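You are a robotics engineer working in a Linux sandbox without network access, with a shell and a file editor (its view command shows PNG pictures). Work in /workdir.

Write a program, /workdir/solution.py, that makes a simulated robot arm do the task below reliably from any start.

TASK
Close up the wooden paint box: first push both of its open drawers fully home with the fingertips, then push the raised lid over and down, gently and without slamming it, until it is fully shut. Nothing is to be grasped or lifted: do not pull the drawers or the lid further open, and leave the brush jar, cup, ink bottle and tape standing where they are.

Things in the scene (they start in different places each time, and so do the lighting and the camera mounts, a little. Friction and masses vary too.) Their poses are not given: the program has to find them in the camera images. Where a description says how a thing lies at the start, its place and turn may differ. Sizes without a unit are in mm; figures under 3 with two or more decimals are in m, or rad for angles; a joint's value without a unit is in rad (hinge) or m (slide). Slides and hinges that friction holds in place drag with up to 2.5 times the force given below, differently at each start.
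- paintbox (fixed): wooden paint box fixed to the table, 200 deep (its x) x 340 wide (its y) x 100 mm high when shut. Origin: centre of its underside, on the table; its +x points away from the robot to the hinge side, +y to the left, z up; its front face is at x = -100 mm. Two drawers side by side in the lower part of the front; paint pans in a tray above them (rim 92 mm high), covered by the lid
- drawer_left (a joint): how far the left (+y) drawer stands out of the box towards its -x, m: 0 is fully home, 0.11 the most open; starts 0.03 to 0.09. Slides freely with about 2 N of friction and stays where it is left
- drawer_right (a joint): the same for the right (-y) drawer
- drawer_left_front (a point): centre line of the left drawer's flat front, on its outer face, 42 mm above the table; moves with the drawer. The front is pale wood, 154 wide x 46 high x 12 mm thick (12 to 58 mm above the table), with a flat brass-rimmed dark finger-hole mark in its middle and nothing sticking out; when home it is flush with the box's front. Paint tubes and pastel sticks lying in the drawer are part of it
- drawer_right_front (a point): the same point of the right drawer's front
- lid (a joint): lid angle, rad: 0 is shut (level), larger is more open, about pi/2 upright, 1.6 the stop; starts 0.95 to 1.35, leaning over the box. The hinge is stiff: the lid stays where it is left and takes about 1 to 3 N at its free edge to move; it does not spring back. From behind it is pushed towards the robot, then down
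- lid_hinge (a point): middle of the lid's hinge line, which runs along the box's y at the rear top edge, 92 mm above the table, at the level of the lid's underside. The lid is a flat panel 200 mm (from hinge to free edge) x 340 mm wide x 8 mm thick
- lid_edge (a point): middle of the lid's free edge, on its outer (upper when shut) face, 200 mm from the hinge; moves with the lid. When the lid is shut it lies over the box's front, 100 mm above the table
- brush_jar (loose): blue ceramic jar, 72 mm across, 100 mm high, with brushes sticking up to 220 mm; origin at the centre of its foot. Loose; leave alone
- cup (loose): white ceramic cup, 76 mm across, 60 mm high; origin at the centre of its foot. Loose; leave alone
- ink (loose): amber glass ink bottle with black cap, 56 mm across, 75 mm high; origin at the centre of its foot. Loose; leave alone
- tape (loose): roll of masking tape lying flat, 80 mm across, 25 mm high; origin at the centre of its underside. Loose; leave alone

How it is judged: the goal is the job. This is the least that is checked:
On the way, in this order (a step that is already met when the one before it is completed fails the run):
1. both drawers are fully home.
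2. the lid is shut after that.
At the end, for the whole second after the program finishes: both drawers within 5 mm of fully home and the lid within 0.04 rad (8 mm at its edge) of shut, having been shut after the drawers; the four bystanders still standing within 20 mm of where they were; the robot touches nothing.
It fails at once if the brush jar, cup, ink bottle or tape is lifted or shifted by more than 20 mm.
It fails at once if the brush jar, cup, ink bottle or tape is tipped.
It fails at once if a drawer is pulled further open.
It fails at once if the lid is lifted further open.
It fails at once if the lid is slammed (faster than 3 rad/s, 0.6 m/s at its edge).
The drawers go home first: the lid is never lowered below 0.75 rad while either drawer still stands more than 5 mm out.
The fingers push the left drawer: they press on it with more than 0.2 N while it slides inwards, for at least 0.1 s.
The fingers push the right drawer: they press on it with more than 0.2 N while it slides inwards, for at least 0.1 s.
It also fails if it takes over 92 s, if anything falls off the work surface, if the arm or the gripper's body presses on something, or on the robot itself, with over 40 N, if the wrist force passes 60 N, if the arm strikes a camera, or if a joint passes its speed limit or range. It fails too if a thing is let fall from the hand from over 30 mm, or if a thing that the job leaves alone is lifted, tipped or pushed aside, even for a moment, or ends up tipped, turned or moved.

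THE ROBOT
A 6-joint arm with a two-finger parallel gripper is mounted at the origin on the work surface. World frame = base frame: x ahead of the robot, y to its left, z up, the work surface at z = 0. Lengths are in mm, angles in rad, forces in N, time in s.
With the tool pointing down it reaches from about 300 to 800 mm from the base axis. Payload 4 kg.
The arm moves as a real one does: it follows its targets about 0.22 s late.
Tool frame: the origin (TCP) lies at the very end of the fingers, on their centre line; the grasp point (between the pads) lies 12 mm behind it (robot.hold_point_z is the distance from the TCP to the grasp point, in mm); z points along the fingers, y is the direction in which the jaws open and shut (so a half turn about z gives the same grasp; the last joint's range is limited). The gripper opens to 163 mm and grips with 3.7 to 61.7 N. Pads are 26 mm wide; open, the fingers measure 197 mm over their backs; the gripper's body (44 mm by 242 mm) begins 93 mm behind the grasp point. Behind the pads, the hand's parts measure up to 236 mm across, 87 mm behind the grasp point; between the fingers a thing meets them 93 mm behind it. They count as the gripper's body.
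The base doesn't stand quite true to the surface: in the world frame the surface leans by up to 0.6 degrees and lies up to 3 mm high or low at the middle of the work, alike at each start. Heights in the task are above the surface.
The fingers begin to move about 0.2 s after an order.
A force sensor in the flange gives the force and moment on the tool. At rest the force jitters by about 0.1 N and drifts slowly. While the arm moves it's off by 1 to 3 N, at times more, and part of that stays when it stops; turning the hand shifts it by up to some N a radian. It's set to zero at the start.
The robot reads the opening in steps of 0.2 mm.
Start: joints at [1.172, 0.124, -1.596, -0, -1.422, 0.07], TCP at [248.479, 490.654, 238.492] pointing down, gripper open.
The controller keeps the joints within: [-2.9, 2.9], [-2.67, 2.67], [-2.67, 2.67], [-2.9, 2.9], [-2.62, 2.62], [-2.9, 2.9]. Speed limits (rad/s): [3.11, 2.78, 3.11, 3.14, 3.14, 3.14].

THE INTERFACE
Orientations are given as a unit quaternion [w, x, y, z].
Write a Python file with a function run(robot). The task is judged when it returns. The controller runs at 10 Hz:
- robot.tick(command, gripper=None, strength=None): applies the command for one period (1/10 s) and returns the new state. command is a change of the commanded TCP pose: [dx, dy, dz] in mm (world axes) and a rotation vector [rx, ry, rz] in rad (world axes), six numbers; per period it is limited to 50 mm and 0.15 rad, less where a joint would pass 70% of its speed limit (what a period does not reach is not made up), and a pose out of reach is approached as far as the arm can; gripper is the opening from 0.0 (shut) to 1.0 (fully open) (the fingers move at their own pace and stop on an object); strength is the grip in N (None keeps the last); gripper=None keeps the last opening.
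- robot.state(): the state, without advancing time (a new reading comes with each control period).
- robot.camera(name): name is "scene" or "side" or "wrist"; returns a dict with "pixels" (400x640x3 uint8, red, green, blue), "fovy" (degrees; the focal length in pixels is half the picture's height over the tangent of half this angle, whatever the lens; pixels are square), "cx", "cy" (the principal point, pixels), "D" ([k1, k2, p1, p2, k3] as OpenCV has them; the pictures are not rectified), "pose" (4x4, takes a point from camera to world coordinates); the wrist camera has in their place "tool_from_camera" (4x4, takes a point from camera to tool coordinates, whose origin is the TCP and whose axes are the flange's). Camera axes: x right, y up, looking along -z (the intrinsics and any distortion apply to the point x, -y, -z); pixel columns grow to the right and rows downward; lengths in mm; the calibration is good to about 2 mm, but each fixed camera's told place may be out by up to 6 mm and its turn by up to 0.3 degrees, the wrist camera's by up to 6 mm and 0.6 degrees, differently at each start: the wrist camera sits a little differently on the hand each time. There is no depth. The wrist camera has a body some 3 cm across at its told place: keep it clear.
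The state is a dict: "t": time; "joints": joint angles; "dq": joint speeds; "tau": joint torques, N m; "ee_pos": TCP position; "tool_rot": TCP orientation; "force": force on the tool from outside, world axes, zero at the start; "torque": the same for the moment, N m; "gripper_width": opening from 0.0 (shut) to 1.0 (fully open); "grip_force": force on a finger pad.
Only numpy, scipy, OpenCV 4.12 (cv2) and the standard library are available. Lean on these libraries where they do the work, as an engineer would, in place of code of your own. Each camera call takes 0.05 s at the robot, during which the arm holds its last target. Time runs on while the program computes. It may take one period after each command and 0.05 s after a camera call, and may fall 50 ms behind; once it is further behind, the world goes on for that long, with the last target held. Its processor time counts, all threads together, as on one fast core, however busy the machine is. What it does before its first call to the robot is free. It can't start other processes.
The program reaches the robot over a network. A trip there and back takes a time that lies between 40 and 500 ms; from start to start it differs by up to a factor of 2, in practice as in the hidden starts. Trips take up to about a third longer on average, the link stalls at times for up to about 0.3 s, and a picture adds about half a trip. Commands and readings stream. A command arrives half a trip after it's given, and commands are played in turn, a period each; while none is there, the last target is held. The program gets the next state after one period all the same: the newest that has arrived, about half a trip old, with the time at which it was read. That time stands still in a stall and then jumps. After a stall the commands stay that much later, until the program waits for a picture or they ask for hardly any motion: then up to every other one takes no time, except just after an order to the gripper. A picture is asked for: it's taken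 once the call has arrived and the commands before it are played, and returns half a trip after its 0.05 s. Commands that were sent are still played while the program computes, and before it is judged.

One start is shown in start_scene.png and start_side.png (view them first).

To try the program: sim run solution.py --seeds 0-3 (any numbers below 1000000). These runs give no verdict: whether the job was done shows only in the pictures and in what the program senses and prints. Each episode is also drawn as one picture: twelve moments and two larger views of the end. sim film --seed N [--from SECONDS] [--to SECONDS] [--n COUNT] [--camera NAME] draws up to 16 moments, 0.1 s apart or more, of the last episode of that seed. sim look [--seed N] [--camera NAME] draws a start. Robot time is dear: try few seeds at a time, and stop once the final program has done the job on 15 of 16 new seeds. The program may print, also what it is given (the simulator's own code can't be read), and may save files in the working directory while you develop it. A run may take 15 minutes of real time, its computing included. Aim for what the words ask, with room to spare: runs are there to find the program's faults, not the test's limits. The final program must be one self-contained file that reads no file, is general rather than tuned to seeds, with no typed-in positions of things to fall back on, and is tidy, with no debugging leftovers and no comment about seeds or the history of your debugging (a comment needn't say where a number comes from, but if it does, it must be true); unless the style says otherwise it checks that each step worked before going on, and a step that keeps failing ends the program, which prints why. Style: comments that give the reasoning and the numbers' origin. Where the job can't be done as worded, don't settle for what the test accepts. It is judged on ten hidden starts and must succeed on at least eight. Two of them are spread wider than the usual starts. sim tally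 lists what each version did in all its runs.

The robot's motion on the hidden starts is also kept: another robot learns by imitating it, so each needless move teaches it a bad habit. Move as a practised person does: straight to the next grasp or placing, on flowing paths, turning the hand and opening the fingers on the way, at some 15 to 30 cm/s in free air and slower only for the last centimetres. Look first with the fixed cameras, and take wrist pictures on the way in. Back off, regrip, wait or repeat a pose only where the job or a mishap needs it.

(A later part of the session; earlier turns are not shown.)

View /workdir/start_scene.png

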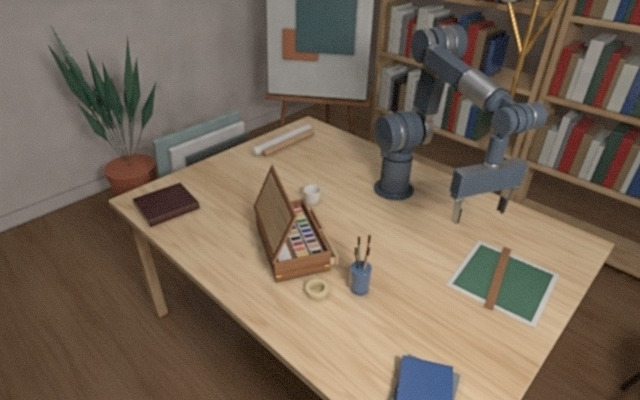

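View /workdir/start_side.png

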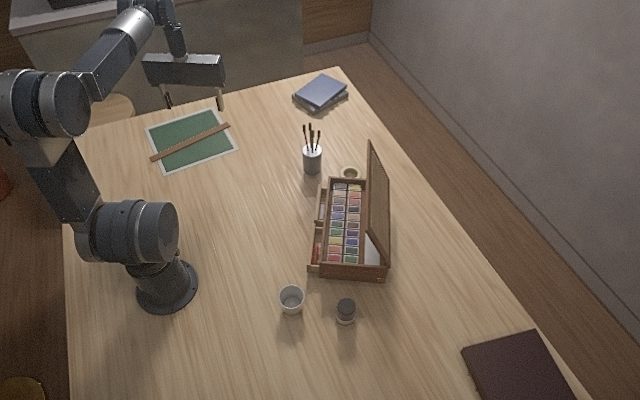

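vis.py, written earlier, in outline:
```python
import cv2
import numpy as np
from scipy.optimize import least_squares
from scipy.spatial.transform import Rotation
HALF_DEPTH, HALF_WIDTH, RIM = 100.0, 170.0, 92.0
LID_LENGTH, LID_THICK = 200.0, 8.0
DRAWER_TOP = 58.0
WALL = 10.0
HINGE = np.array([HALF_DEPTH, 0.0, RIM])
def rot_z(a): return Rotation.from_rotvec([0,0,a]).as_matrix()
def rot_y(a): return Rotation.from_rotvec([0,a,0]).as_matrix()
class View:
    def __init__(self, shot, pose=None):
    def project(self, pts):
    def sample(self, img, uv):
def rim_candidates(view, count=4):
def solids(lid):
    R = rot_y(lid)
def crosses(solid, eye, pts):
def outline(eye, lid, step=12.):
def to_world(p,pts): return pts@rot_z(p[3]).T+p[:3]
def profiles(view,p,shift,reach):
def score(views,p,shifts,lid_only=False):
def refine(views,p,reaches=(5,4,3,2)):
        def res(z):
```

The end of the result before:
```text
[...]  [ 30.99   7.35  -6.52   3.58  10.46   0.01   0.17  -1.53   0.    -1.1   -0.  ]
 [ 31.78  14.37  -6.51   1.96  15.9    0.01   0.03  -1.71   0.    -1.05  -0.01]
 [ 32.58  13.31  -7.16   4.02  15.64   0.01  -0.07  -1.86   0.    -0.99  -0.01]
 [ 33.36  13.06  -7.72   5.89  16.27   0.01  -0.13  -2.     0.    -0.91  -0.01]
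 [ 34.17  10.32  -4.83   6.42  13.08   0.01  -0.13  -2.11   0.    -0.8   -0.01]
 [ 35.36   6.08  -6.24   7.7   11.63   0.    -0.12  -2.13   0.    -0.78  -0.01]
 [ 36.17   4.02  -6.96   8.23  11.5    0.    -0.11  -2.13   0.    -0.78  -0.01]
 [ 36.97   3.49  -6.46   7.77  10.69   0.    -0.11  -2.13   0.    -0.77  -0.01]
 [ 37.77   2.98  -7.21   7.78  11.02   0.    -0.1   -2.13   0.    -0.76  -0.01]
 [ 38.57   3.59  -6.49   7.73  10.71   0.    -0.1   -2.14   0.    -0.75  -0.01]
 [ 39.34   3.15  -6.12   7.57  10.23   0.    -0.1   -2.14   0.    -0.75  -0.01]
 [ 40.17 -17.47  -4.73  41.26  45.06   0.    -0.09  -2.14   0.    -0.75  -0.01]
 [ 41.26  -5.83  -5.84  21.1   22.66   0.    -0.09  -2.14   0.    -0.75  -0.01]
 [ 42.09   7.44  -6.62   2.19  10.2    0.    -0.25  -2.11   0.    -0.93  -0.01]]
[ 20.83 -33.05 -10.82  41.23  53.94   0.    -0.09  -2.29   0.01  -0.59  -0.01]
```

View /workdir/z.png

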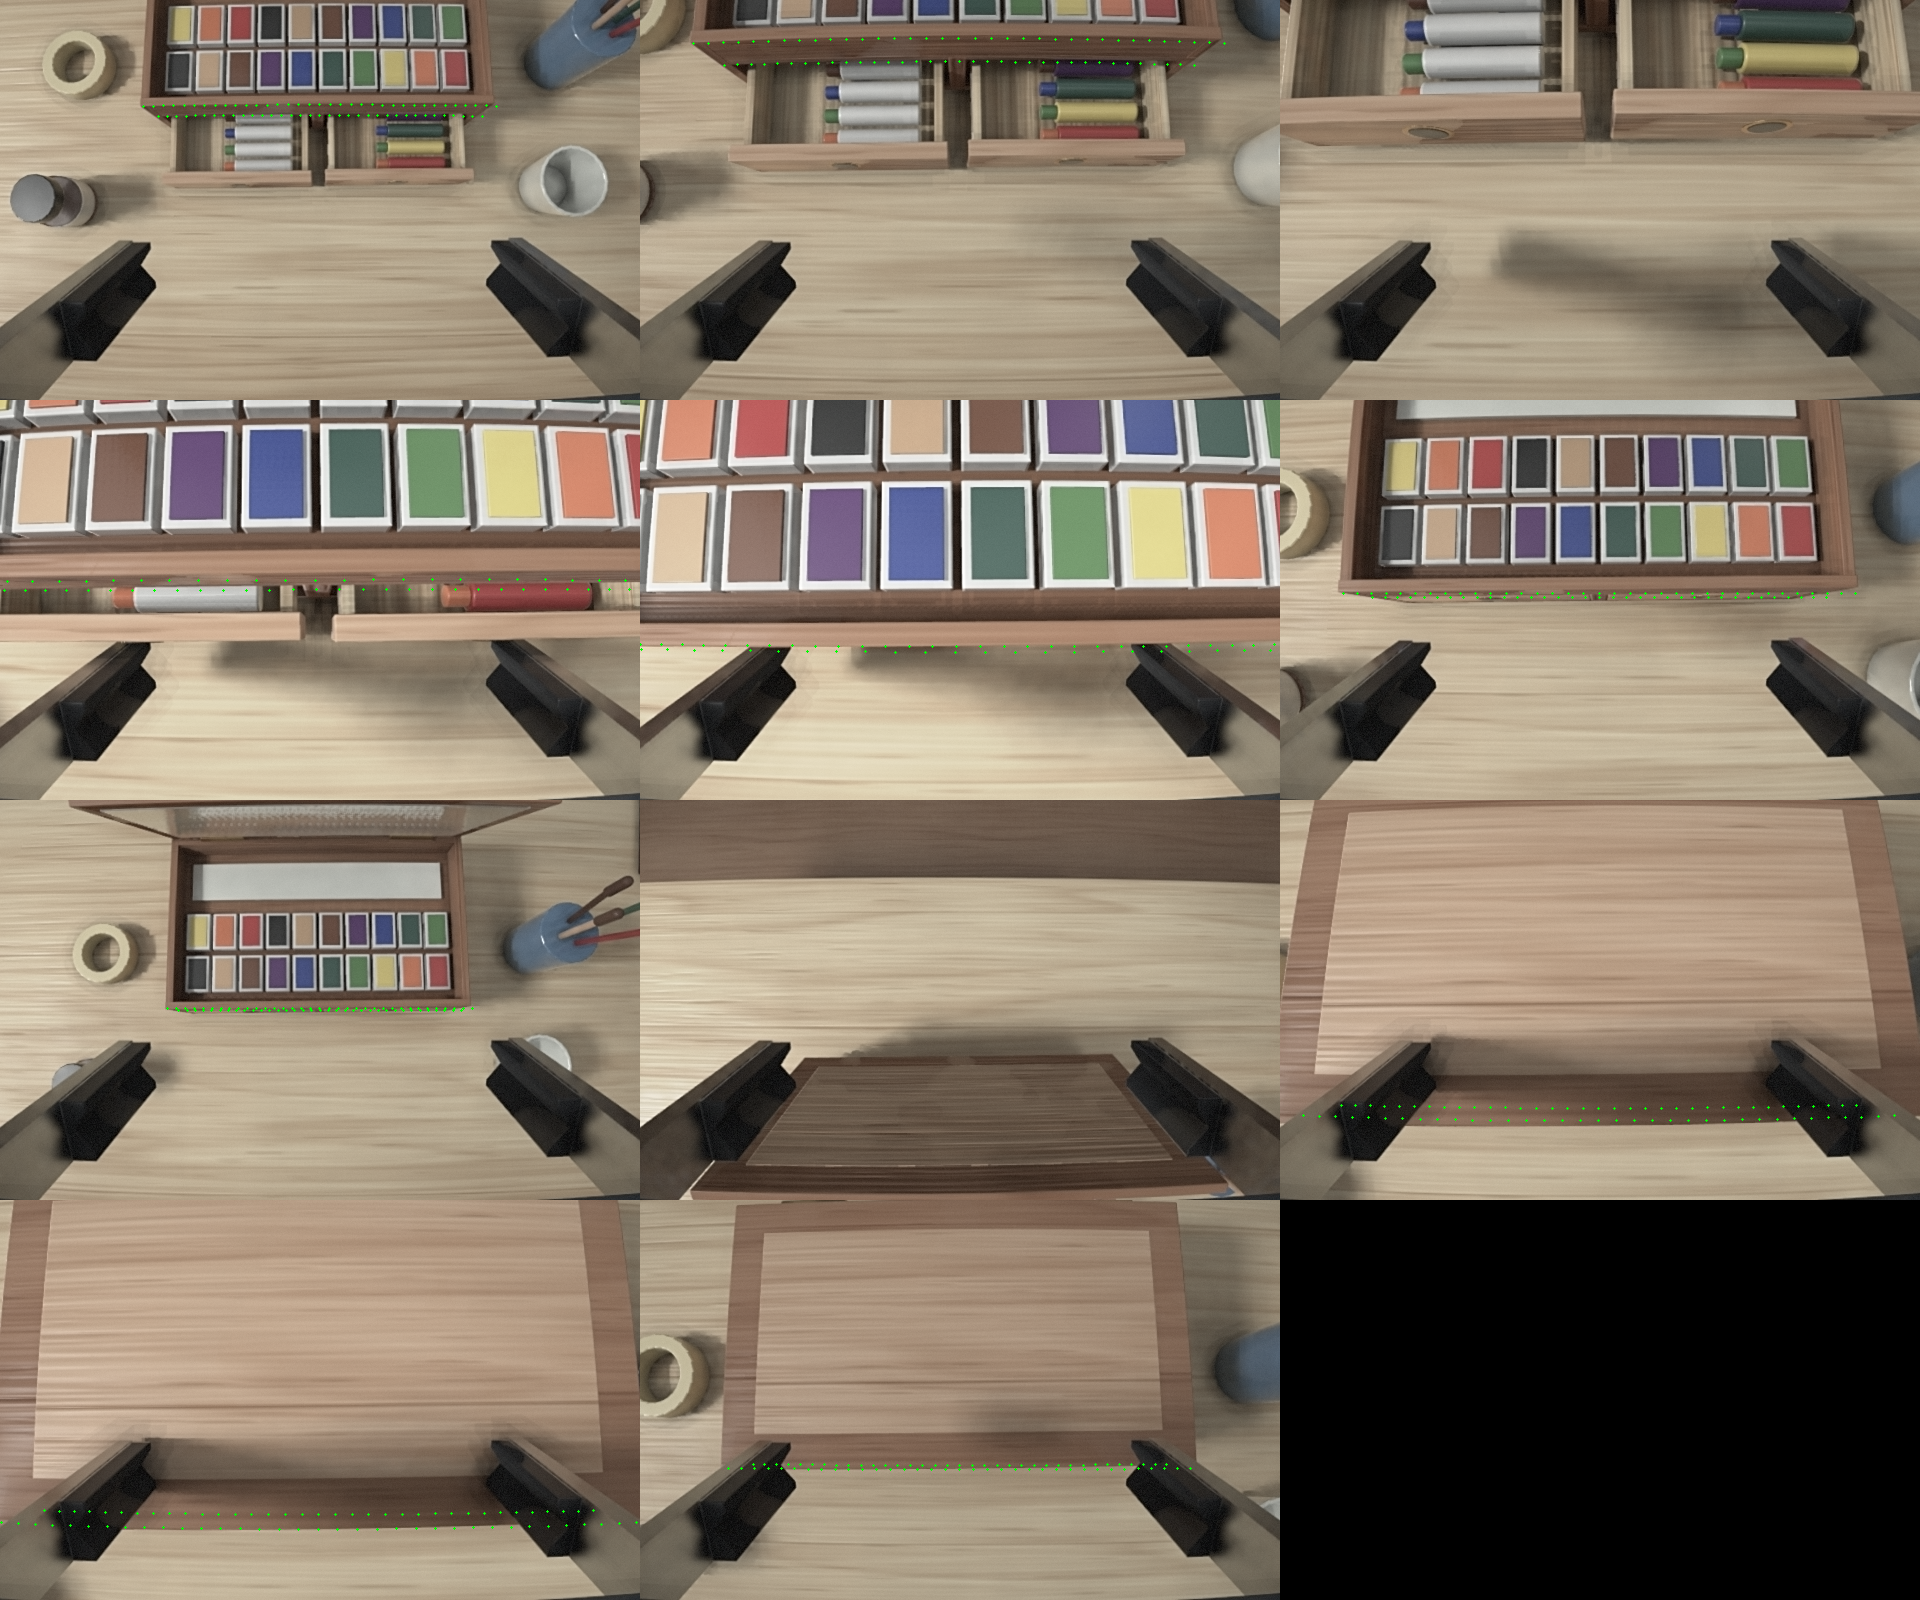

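```bash
cd /workdir; cat > t4.py <<'E'
import pickle
from vis import *
np.set_printoptions(suppress=True,precision=2,linewidth=200)
p,shots,log,pics,end=pickle.load(open('exp_597.pkl','rb'))
Q=np.array([s['joints'] for _,_,s in log]);X=np.array([s['ee_pos'] for _,_,s in log])
m=abs(Q[:,3])<.02;Q=Q[m];X=X[m]
a=[Q[:,1],Q[:,1]-Q[:,2],Q[:,1]-Q[:,2]-Q[:,4]]
r=X[:,0]*np.cos(Q[:,0])+X[:,1]*np.sin(Q[:,0])
o=np.ones(len(r))
A=np.vstack([np.c_[tuple([np.sin(x) for x in a]+[np.cos(x) for x in a]+[o,0*o])],np.c_[tuple([np.cos(x) for x in a]+[-np.sin(x) for x in a]+[0*o,o])]])
c,res,_,_=np.linalg.lstsq(A,np.r_[r,X[:,2]],rcond=None);print(c,res)
def ik(r,z,t):
    def f(q):
        a=np.array([q[0],q[0]-q[1],np.pi-t]);return [c[:3]@np.sin(a)+c[3:6]@np.cos(a)+c[6]-r,c[:3]@np.cos(a)-c[3:6]@np.sin(a)+c[7]-z]
    s=least_squares(f,[0,-2]);return s.x[1] if s.cost<1 else np.nan
for t in (0,5,10,15,20): print(t,np.array([ik(r,35,np.radians(t)) for r in (280,300,320,340,360,380)]),np.array([ik(r,325,np.radians(t)) for r in (740,770,800,830,860)]))
B=rot_z(p[3])
for x,R,s in log:
    if 9.5<s['t']<14.2 or 19.3<s['t']<21 or 39.2<s['t']<41:
        q=s['tool_rot'];Rm=Rotation.from_quat(np.r_[q[1:],q[0]])
        print(round(s['t'],2),(x-p[:3])@B,(x-s['ee_pos'])@B,1000*(Rotation.from_matrix(R)*Rm.inv()).as_rotvec()@B,s['force']@R,s['torque']@R)
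E
python3 t4.py
```

```text
[362.04 509.85 342.19  -0.06   0.18   0.96   0.78 297.52] [3.22]
0 [-2.55 -2.49 -2.44 -2.39 -2.33 -2.28] [-0.65 -0.41   nan   nan   nan]
5 [-2.63 -2.58 -2.52 -2.47 -2.41 -2.36] [-0.83 -0.65 -0.41   nan   nan]
10 [-2.72 -2.66 -2.61 -2.55 -2.5  -2.44] [-0.98 -0.84 -0.66 -0.43   nan]
15 [-2.81 -2.75 -2.69 -2.64 -2.58 -2.53] [-1.12 -0.99 -0.85 -0.68 -0.45]
20 [-2.93 -2.85 -2.79 -2.73 -2.67 -2.61] [-1.24 -1.13 -1.01 -0.86 -0.7 ]
9.7 [-230.    0.   33.] [-0.32 -0.43 -0.7 ] [-0.03  1.43 -0.01] [ 7.63  7.01 -0.87] [-0.23 -0.02  0.09]
9.78 [-230.    0.   33.] [-0.3  -0.43 -0.67] [-0.02  1.36 -0.03] [ 7.58  7.06 -0.93] [-0.24 -0.02  0.08]
9.87 [-229.52    0.     33.  ] [ 0.21 -0.44 -0.62] [-0.03  1.27 -0.02] [ 7.55  7.03 -0.61] [-0.23 -0.02  0.08]
9.99 [-228.15   -0.     33.  ] [ 1.61 -0.44 -0.59] [-0.03  1.21 -0.02] [ 7.69  7.   -0.96] [-0.23 -0.01  0.09]
10.09 [-225.95   -0.     33.  ] [ 3.83 -0.44 -0.56] [-0.03  1.14 -0.03] [ 7.66  7.03 -1.1 ] [-0.23  0.    0.09]
10.2 [-223.   -0.   33.] [ 6.83 -0.43 -0.28] [-0.04  0.79 -0.01] [ 7.65  7.   -0.91] [-0.23 -0.01  0.1 ]
10.3 [-219.39   -0.     33.  ] [10.8  -0.44  0.77] [-0.06 -0.93 -0.01] [ 8.15  7.08 -1.12] [-0.24  0.    0.09]
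10.39 [-215.19    0.     33.  ] [14.9  -0.43  1.88] [-0.07 -3.07  0.02] [ 7.19  6.43 -0.37] [-0.2  -0.06  0.1 ]
10.48 [-210.49   -0.     33.  ] [17.05 -0.4   1.26] [-0.04 -2.    0.02] [ 7.58  6.39 -0.63] [-0.21 -0.02  0.07]
10.6 [-205.35    0.     33.  ] [17.59 -0.34  0.01] [-0.01  0.14  0.08] [ 7.8   6.82 -0.85] [-0.21 -0.03  0.08]
10.7 [-199.86    0.     33.  ] [19.27 -0.29 -0.28] [0.02 0.51 0.09] [ 7.88  6.69 -0.99] [-0.21 -0.02  0.07]
10.81 [-194.1   -0.    33. ] [20.65 -0.24 -0.28] [0.05 0.34 0.12] [ 7.    7.04 -1.03] [-0.21 -0.05  0.08]
10.89 [-188.14   -0.     33.  ] [22.89 -0.19 -0.33] [0.06 0.4  0.15] [ 7.43  6.89 -0.78] [-0.22 -0.03  0.09]
11.0 [-182.06    0.     33.  ] [23.55 -0.12 -0.48] [-0.01  0.72  0.46] [ 7.24  6.64 -0.03] [-0.22 -0.04  0.09]
11.07 [-175.94   -0.     33.  ] [25.63 -0.07 -0.57] [-0.08  0.86  0.74] [ 6.58  6.56 -0.17] [-0.22 -0.04  0.08]
11.18 [-169.86    0.     33.  ] [25.64  0.   -0.59] [-0.17  0.84  1.11] [ 6.72  6.46 -0.17] [-0.24 -0.04  0.09]
11.3 [-163.9    0.    33. ] [24.79  0.09 -0.58] [-0.25  0.79  1.45] [ 6.89  6.92 -1.09] [-0.22 -0.04  0.09]
11.39 [-158.14   -0.     33.  ] [25.07  0.15 -0.59] [-0.31  0.82  1.67] [ 7.24  6.71 -0.68] [-0.23 -0.05  0.1 ]
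11.47 [-152.65   -0.     33.  ] [25.5   0.21 -0.62] [-0.35  0.89  1.87] [6.91 6.66 0.45] [-0.23 -0.04  0.1 ]
11.6 [-147.51   -0.     33.  ] [24.1   0.08 -0.18] [-0.57 -1.92  2.01] [  2.33   8.65 -10.39] [-0.62 -0.91  0.11]
11.7 [-142.81   -0.     33.  ] [22.96  0.05 -0.12] [-0.56 -1.94  1.83] [ 2.11  9.37 -9.09] [-0.7  -1.    0.12]
11.8 [-138.61   -0.     33.  ] [21.43  0.05 -0.08] [-0.53 -2.    1.7 ] [ 2.47  8.75 -9.03] [-0.64 -0.98  0.12]
11.9 [-135.   -0.   33.] [19.55  0.06 -0.06] [-0.6  -2.    1.82] [ 2.78  9.19 -8.67] [-0.69 -0.97  0.11]
12.0 [-132.05    0.     33.  ] [17.36  0.05 -0.02] [-0.62 -2.03  1.81] [ 2.21  9.29 -8.58] [-0.7 -1.   0.1]
12.1 [-129.85   -0.     33.  ] [14.84  0.06  0.02] [-0.64 -2.06  1.83] [ 2.13  8.95 -8.77] [-0.69 -0.97  0.09]
12.17 [-128.48   -0.     33.  ] [13.33  0.05  0.03] [-0.68 -2.03  1.84] [ 1.93  8.92 -8.38] [-0.68 -1.    0.09]
12.3 [-128.   -0.   33.] [8.78 0.04 0.05] [-0.72 -2.02  1.85] [ 1.93  8.38 -8.76] [-0.69 -0.97  0.12]
12.4 [-128.   -0.   33.] [5.78 0.05 0.08] [-0.72 -2.    1.86] [ 1.77  8.61 -8.75] [-0.7  -0.99  0.11]
12.48 [-128.   -0.   33.] [3.82 0.05 0.09] [-0.72 -1.99  1.85] [ 2.9   8.5  -8.86] [-0.7  -0.94  0.1 ]
12.6 [-128.   -0.   33.] [2.01 0.04 0.1 ] [-0.74 -1.95  1.86] [ 3.07  8.43 -8.66] [-0.68 -0.95  0.1 ]
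12.69 [-128.   -0.   33.] [1.3  0.04 0.1 ] [-0.76 -1.92  1.89] [ 2.4   8.71 -8.49] [-0.69 -0.93  0.09]
12.8 [-128.   -0.   33.] [0.99 0.05 0.1 ] [-0.75 -1.95  1.89] [ 2.58  8.36 -8.3 ] [-0.7  -0.98  0.1 ]
12.88 [-128.   -0.   33.] [0.9  0.03 0.1 ] [-0.77 -1.95  1.88] [ 2.57  8.55 -8.15] [-0.69 -0.98  0.09]
13.32 [-128.   -0.   33.] [0.81 0.03 0.1 ] [-0.76 -1.96  1.86] [ 2.38  8.83 -7.9 ] [-0.7  -1.    0.09]
13.43 [-128.   -0.   33.] [0.79 0.04 0.08] [-0.75 -1.92  1.87] [ 2.36  8.62 -8.2 ] [-0.72 -0.98  0.1 ]
13.51 [-127.6   -0.    33. ] [1.19 0.03 0.08] [-0.77 -1.92  1.86] [ 2.53  8.72 -8.05] [-0.71 -1.    0.1 ]
13.61 [-127.2    0.    33. ] [1.6  0.04 0.09] [-0.76 -1.93  1.87] [ 2.62  8.6  -8.11] [-0.72 -0.99  0.09]
13.73 [-126.8    0.    33. ] [1.99 0.04 0.09] [-0.76 -1.94  1.87] [ 2.69  8.64 -8.09] [-0.72 -0.99  0.1 ]
13.82 [-126.4    0.    33. ] [2.28 0.04 0.09] [-0.77 -1.99  1.88] [ 2.58  8.8  -7.95] [-0.71 -1.    0.11]
13.93 [-126.    0.   33.] [2.39 0.05 0.08] [-0.76 -2.09  1.88] [ 2.44  8.73 -8.48] [-0.69 -1.01  0.08]
14.04 [-125.6    0.    33. ] [2.34 0.05 0.11] [-0.76 -1.99  1.88] [ 2.15  8.06 -8.32] [-0.63 -1.02  0.1 ]
14.12 [-125.2    0.    33. ] [2.4  0.04 0.09] [-0.77 -1.94  1.87] [ 2.08  8.15 -8.18] [-0.62 -1.    0.08]
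19.31 [-104.4    0.    33. ] [2.83 0.06 0.21] [-0.89 -2.21  1.97] [ 1.92  7.91 -7.53] [-0.59 -1.05  0.06]
19.43 [-104.    0.   33.] [2.76 0.03 0.22] [-0.9  -2.21  1.95] [ 1.96  8.76 -7.46] [-0.75 -1.04  0.09]
19.54 [-103.6    0.    33. ] [2.69 0.03 0.21] [-0.92 -2.21  1.95] [ 2.28  8.75 -7.74] [-0.74 -1.04  0.09]
19.62 [-103.2    0.    33. ] [2.78 0.03 0.23] [-0.91 -2.24  1.93] [ 2.42  8.21 -7.55] [-0.71 -1.04  0.08]
19.73 [-102.8    0.    33. ] [2.87 0.03 0.3 ] [-0.84 -2.51  1.78] [ -0.24   8.48 -12.43] [-0.44 -1.54 -0.2 ]
19.83 [-102.4    0.    33. ] [3.09 0.03 0.41] [-0.78 -2.86  1.56] [ -3.75   8.75 -18.82] [ 0.13 -2.16 -0.52]
19.93 [-102.    0.   33.] [3.27 0.04 0.46] [-0.41 -3.09  0.57] [ -7.24   9.24 -25.14] [ 0.55 -2.81 -0.83]
20.03 [-101.6    0.    33. ] [3.56 0.04 0.52] [-0.24 -3.78  0.07] [ -8.82   9.75 -29.92] [ 0.95 -3.13 -0.97]
20.12 [-101.6    0.    33. ] [3.46 0.03 0.54] [-0.08 -4.45 -0.41] [-10.56   9.91 -34.  ] [ 1.23 -3.43 -1.13]
20.23 [-101.6    0.    33. ] [3.34 0.03 0.58] [ 0.14 -5.44 -1.07] [-12.66  10.6  -39.01] [ 1.6  -3.82 -1.34]
20.33 [-101.6    0.    33. ] [3.27 0.05 0.61] [ 0.2  -6.41 -1.2 ] [-14.93  10.69 -45.02] [ 1.8  -4.26 -1.36]
20.43 [-101.6    0.    33. ] [3.27 0.04 0.7 ] [ 0.2  -7.27 -1.28] [-15.84  10.47 -46.16] [ 1.86 -4.5  -1.38]
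20.53 [-101.6    0.    33. ] [3.25 0.03 0.74] [ 0.21 -7.67 -1.33] [-16.61  10.27 -49.05] [ 1.96 -4.64 -1.42]
20.63 [-101.6    0.    33. ] [3.24 0.04 0.73] [ 0.22 -7.79 -1.34] [-16.97  10.51 -49.28] [ 1.97 -4.69 -1.38]
20.72 [-101.6    0.    33. ] [3.25 0.03 0.73] [ 0.22 -7.84 -1.37] [-17.06  10.37 -49.67] [ 1.97 -4.72 -1.39]
20.83 [-101.6    0.    33. ] [3.23 0.03 0.73] [ 0.22 -7.84 -1.36] [-17.06  10.48 -50.08] [ 1.95 -4.72 -1.41]
20.92 [-101.6    0.    33. ] [3.24 0.04 0.73] [ 0.22 -7.85 -1.36] [-17.37  10.18 -49.88] [ 1.98 -4.72 -1.41]
39.25 [-61.5    0.   101.82] [-0.21 -0.38 -2.41] [-0.08  1.12  0.21] [ 5.36  6.18 -6.14] [-0.51 -0.57  0.22]
39.34 [-61.5    0.   101.42] [-0.2  -0.39 -2.49] [-0.09  1.11  0.22] [ 5.49  6.15 -6.06] [-0.49 -0.57  0.24]
39.43 [-61.5    0.   101.02] [-0.22 -0.39 -2.56] [-0.08  1.12  0.22] [ 5.45  6.44 -8.86] [-0.55 -0.65  0.24]
39.56 [-61.5    0.   100.62] [-0.26 -0.38 -2.82] [-0.08  1.1   0.24] [  4.08   6.09 -14.72] [-0.62 -0.98  0.27]
39.65 [-61.5    0.   100.22] [-0.29 -0.39 -3.14] [-0.07  1.09  0.23] [  2.89   5.79 -18.92] [-0.66 -1.24  0.31]
39.76 [-61.5    0.    99.82] [-0.32 -0.39 -3.44] [-0.08  1.03  0.25] [  1.82   5.76 -24.82] [-0.67 -1.56  0.32]
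39.87 [-61.5    0.    99.82] [-0.35 -0.38 -3.35] [-0.06  1.    0.25] [  0.56   5.41 -30.18] [-0.67 -1.91  0.33]
39.96 [-61.5    0.    99.82] [-0.38 -0.38 -3.28] [-0.09  0.97  0.27] [ -0.58   4.91 -34.92] [-0.67 -2.18  0.34]
40.04 [-61.5    0.    99.82] [-0.4  -0.37 -3.23] [-0.07  0.95  0.28] [ -1.39   4.88 -39.39] [-0.66 -2.4   0.39]
40.17 [-61.5    0.    99.82] [-0.42 -0.37 -3.15] [-0.06  0.89  0.28] [ -2.35   4.55 -44.77] [-0.63 -2.72  0.41]
40.27 [-61.5    0.    99.82] [-0.43 -0.38 -3.13] [-0.06  0.88  0.27] [ -3.19   4.72 -46.3 ] [-0.65 -2.86  0.4 ]
40.36 [-61.5    0.    99.82] [-0.44 -0.37 -3.12] [-0.06  0.89  0.28] [ -3.24   4.59 -46.84] [-0.65 -2.91  0.39]
40.78 [-61.5    0.    99.82] [-0.44 -0.37 -3.11] [-0.05  0.89  0.27] [ -3.34   4.55 -47.31] [-0.63 -2.95  0.41]
40.88 [-61.5    0.    99.82] [-0.44 -0.36 -3.12] [-0.06  0.9   0.29] [ -3.39   4.42 -47.53] [-0.65 -2.95  0.42]
40.98 [-63.09  -0.   105.98] [-2.04 -0.37  3.04] [-0.06  0.91  0.27] [ -3.58   4.52 -47.13] [-0.64 -2.96  0.41]
```

```bash
cd /workdir; cat > t5.py <<'E'
import pickle,glob,time
from vis import *
np.set_printoptions(suppress=True,precision=3,linewidth=200)
D=[pickle.load(open(f,'rb')) for f in sorted(glob.glob('data/*.pkl'))]
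ims=[]
for i in (12,9,10,3):
    d=D[i];V=[View(d['scene']),View(d['side'])]; p,sh,sc,c=locate(V)
    for v,s in zip(V,sh[:,:2]):
        P,L,uv,n,_,g=profiles(v,p,s,1)
        c=v.project(p[:3]+[0,0,110]).astype(int)-[80,80]
        for src in (v.pixels[...,::-1],cv2.cvtColor(np.clip((v.red-np.median(v.red[150:250,250:400]))*600+100,0,255).astype(np.uint8),cv2.COLOR_GRAY2BGR)):
          im=cv2.resize(src[c[1]:c[1]+160,c[0]:c[0]+160],None,fx=3,fy=3,interpolation=cv2.INTER_CUBIC)
          for u in (uv-c+.5)*3-.5: cv2.circle(im,tuple(np.round(u).astype(int)),1,(0,255,0),-1)
          ims.append(im)
cv2.imwrite('z.png',np.vstack([np.hstack(ims[i:i+4]) for i in range(0,16,4)]))
E
python3 t5.py
```

View /workdir/z.png

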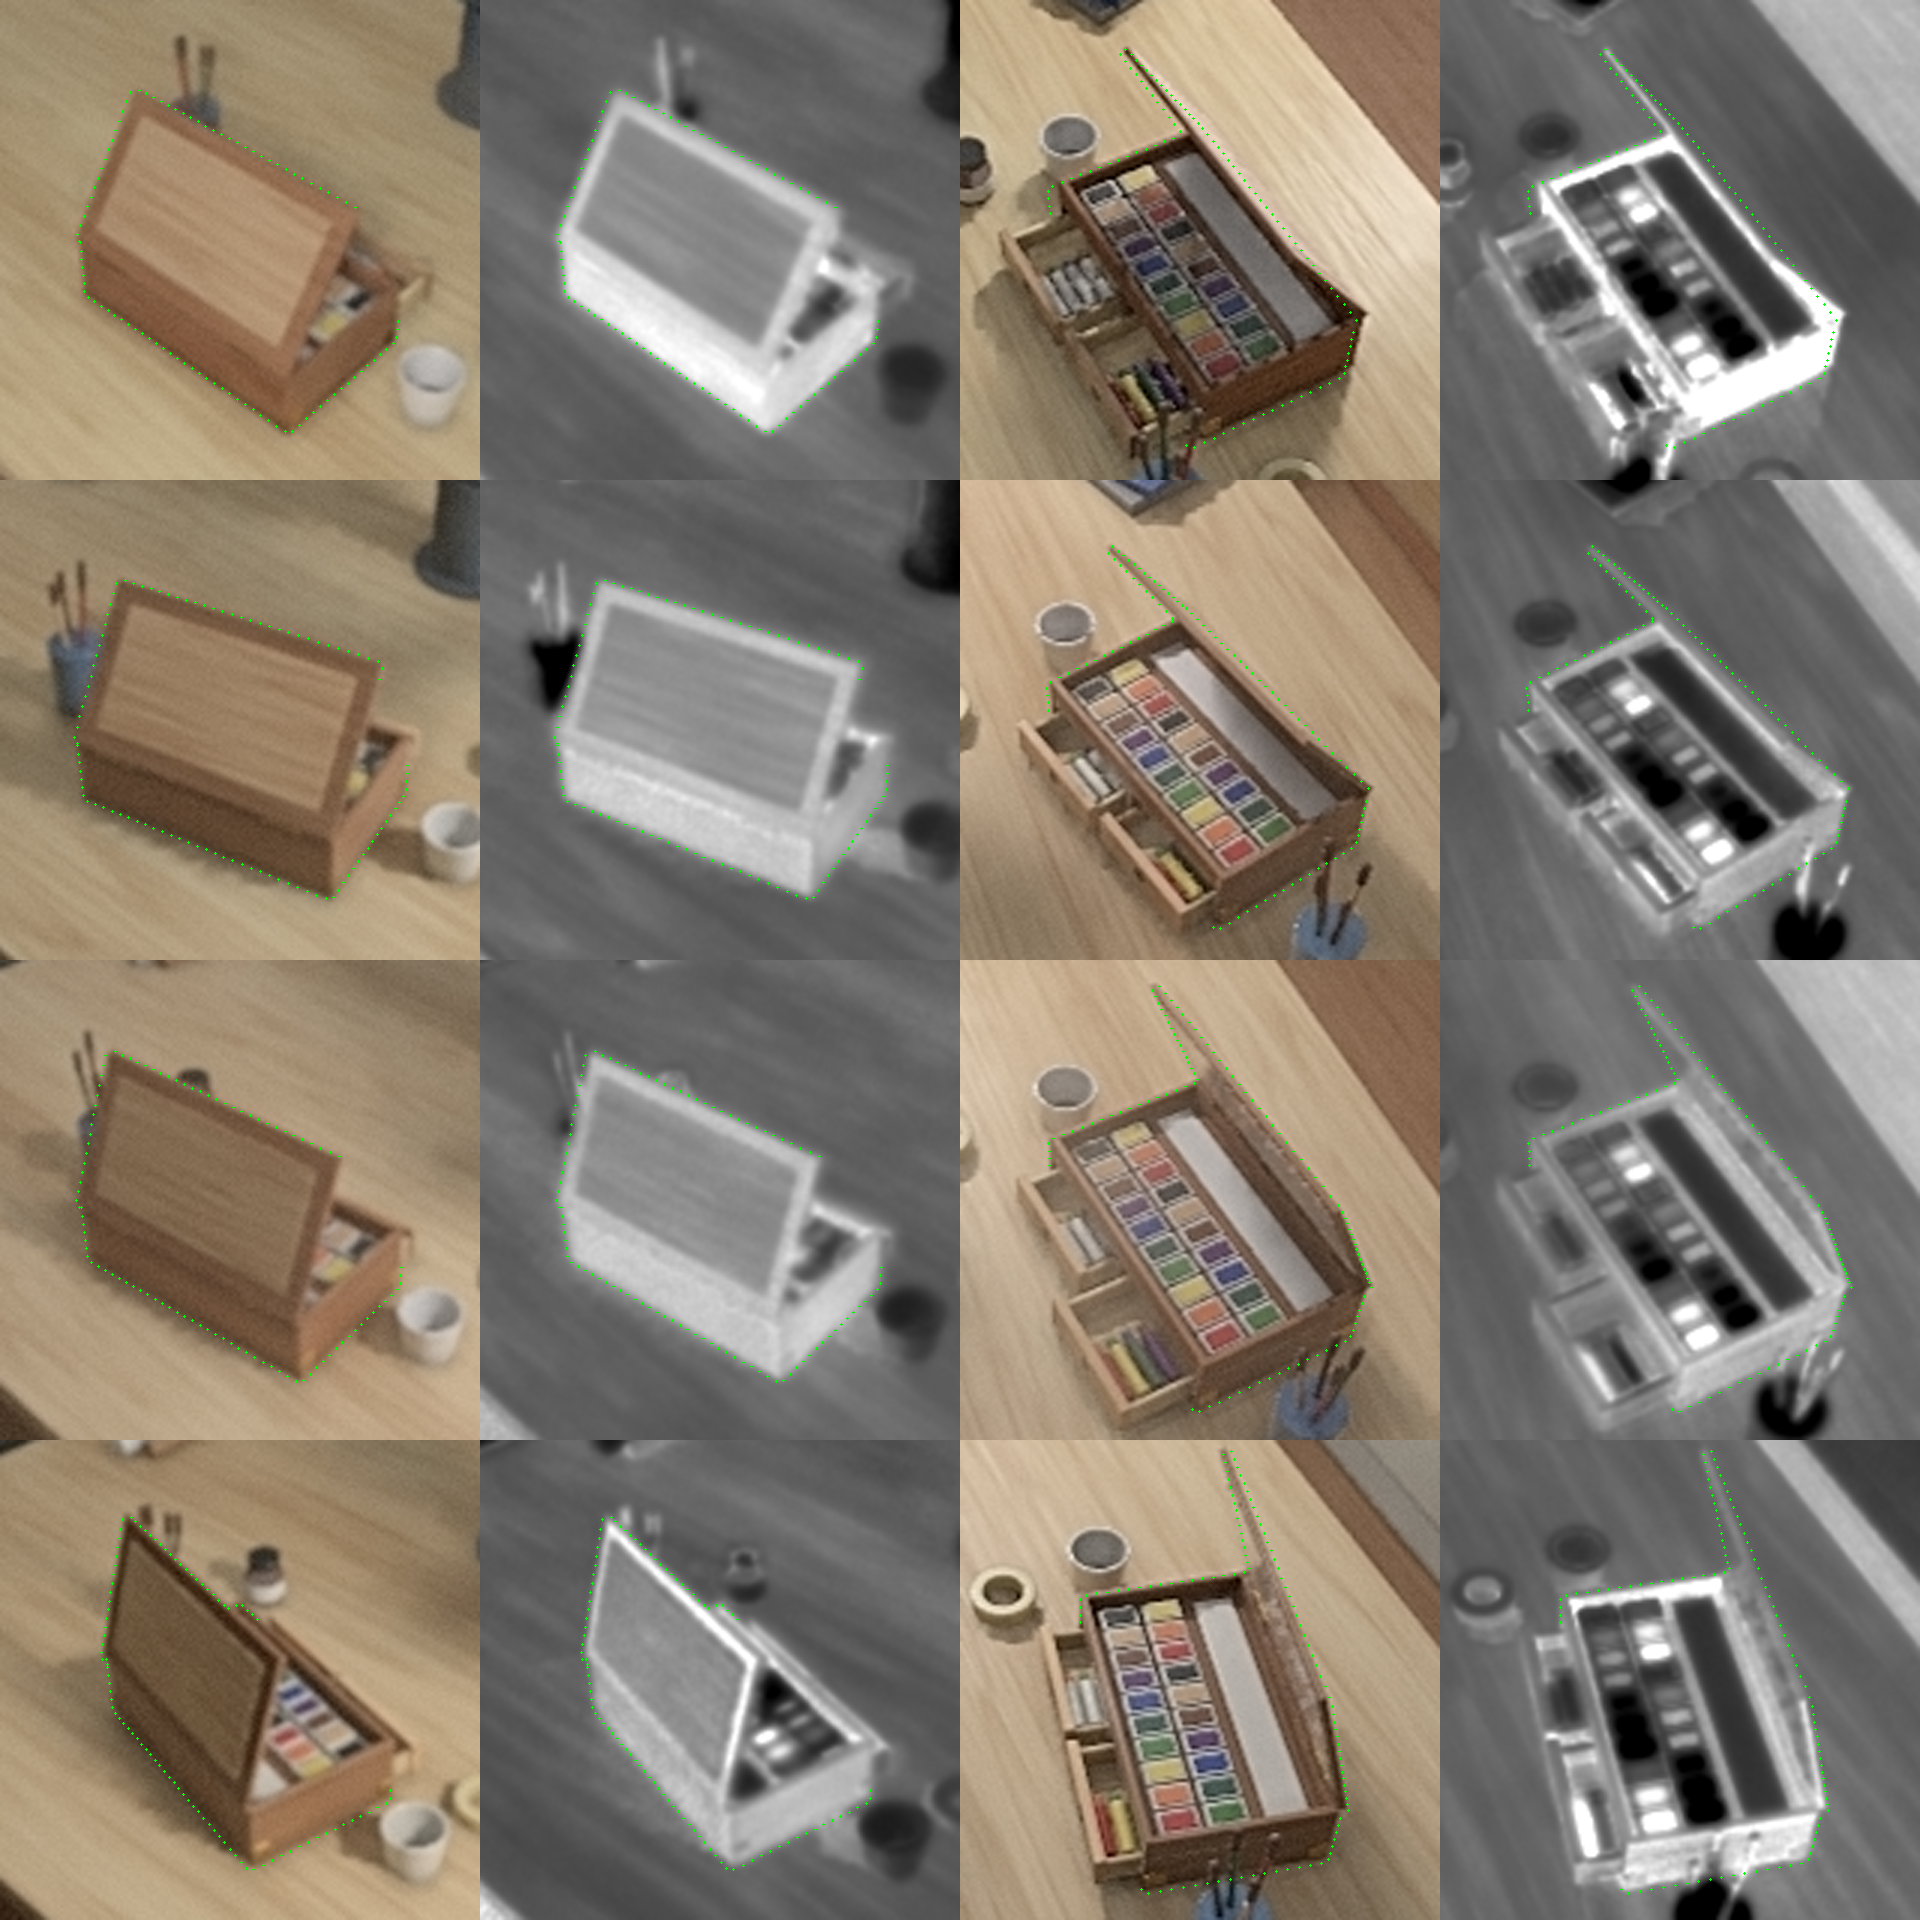

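```bash
cd /workdir; cat > t6.py <<'E'
import pickle
from vis import *
np.set_printoptions(suppress=True,precision=1,linewidth=200)
p,shots,log,pics,end=pickle.load(open('exp_597.pkl','rb'))
out=[]
for i in (5,6):
    w,s=pics[i]
    T=np.eye(4); q=s['tool_rot']; T[:3,:3]=Rotation.from_quat(np.r_[q[1:],q[0]]).as_matrix(); T[:3,3]=s['ee_pos']
    v=View(w,T@w['tool_from_camera'])
    def prof(z,ax,fix,rng):
        t=np.arange(*rng,0.25); P=np.zeros((7,len(t),3)); P[...,ax]=t; P[...,1-ax]=fix+np.linspace(-3,3,7)[:,None]; P[...,2]=z
        r=v.sample(v.pixels[...,2].astype(np.float32),v.project(to_world(p,P))).mean(0); g=abs(np.gradient(cv2.GaussianBlur(r[None],(0,0),2)[0])); return t[g.argmax()]
    print(i,'rim y',prof(92,1,-50,(160,185)),prof(92,1,-50,(-185,-160)),'front',prof(92,0,100,(-110,-95)),prof(92,0,-100,(-110,-95)))
    for z in (62,66,70,74,78):
        print(i,z,prof(z,1,28,(130,158)),prof(z,1,28,(-158,-130)),[prof(z,0,y,(12,40)) for y in (-100,100)],[prof(z,0,y,(55,85)) for y in (-100,100)])
    U,V=np.meshgrid(np.arange(-130,130,.5),np.arange(200,-200,-.5))
    out.append(v.sample(v.pixels,v.project(to_world(p,np.dstack([U,V,U*0+68]))))[...,::-1])
cv2.imwrite('z.png',np.hstack(out))
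E
python3 t6.py
```

```text
5 rim y 165.0 -163.0 front -101.75 -99.5
5 62 135.25 -153.25 [np.float64(23.75), np.float64(38.75)] [np.float64(67.0), np.float64(64.75)]
5 66 133.5 -156.75 [np.float64(21.75), np.float64(36.75)] [np.float64(72.0), np.float64(74.75)]
5 70 131.75 -157.5 [np.float64(19.5), np.float64(34.25)] [np.float64(78.75), np.float64(58.0)]
5 74 130.75 -155.75 [np.float64(17.5), np.float64(32.0)] [np.float64(66.0), np.float64(82.75)]
5 78 148.75 -153.5 [np.float64(15.5), np.float64(14.0)] [np.float64(56.5), np.float64(59.25)]
6 rim y 164.75 -166.75 front -105.0 -102.75
6 62 134.75 -157.0 [np.float64(36.25), np.float64(34.25)] [np.float64(82.0), np.float64(80.5)]
6 66 133.5 -156.0 [np.float64(14.25), np.float64(33.0)] [np.float64(80.0), np.float64(78.75)]
6 70 138.5 -157.0 [np.float64(13.0), np.float64(31.5)] [np.float64(78.25), np.float64(77.0)]
6 74 152.0 -156.0 [np.float64(32.25), np.float64(30.25)] [np.float64(76.5), np.float64(75.25)]
6 78 150.75 -154.5 [np.float64(30.75), np.float64(28.75)] [np.float64(74.75), np.float64(73.25)]
```

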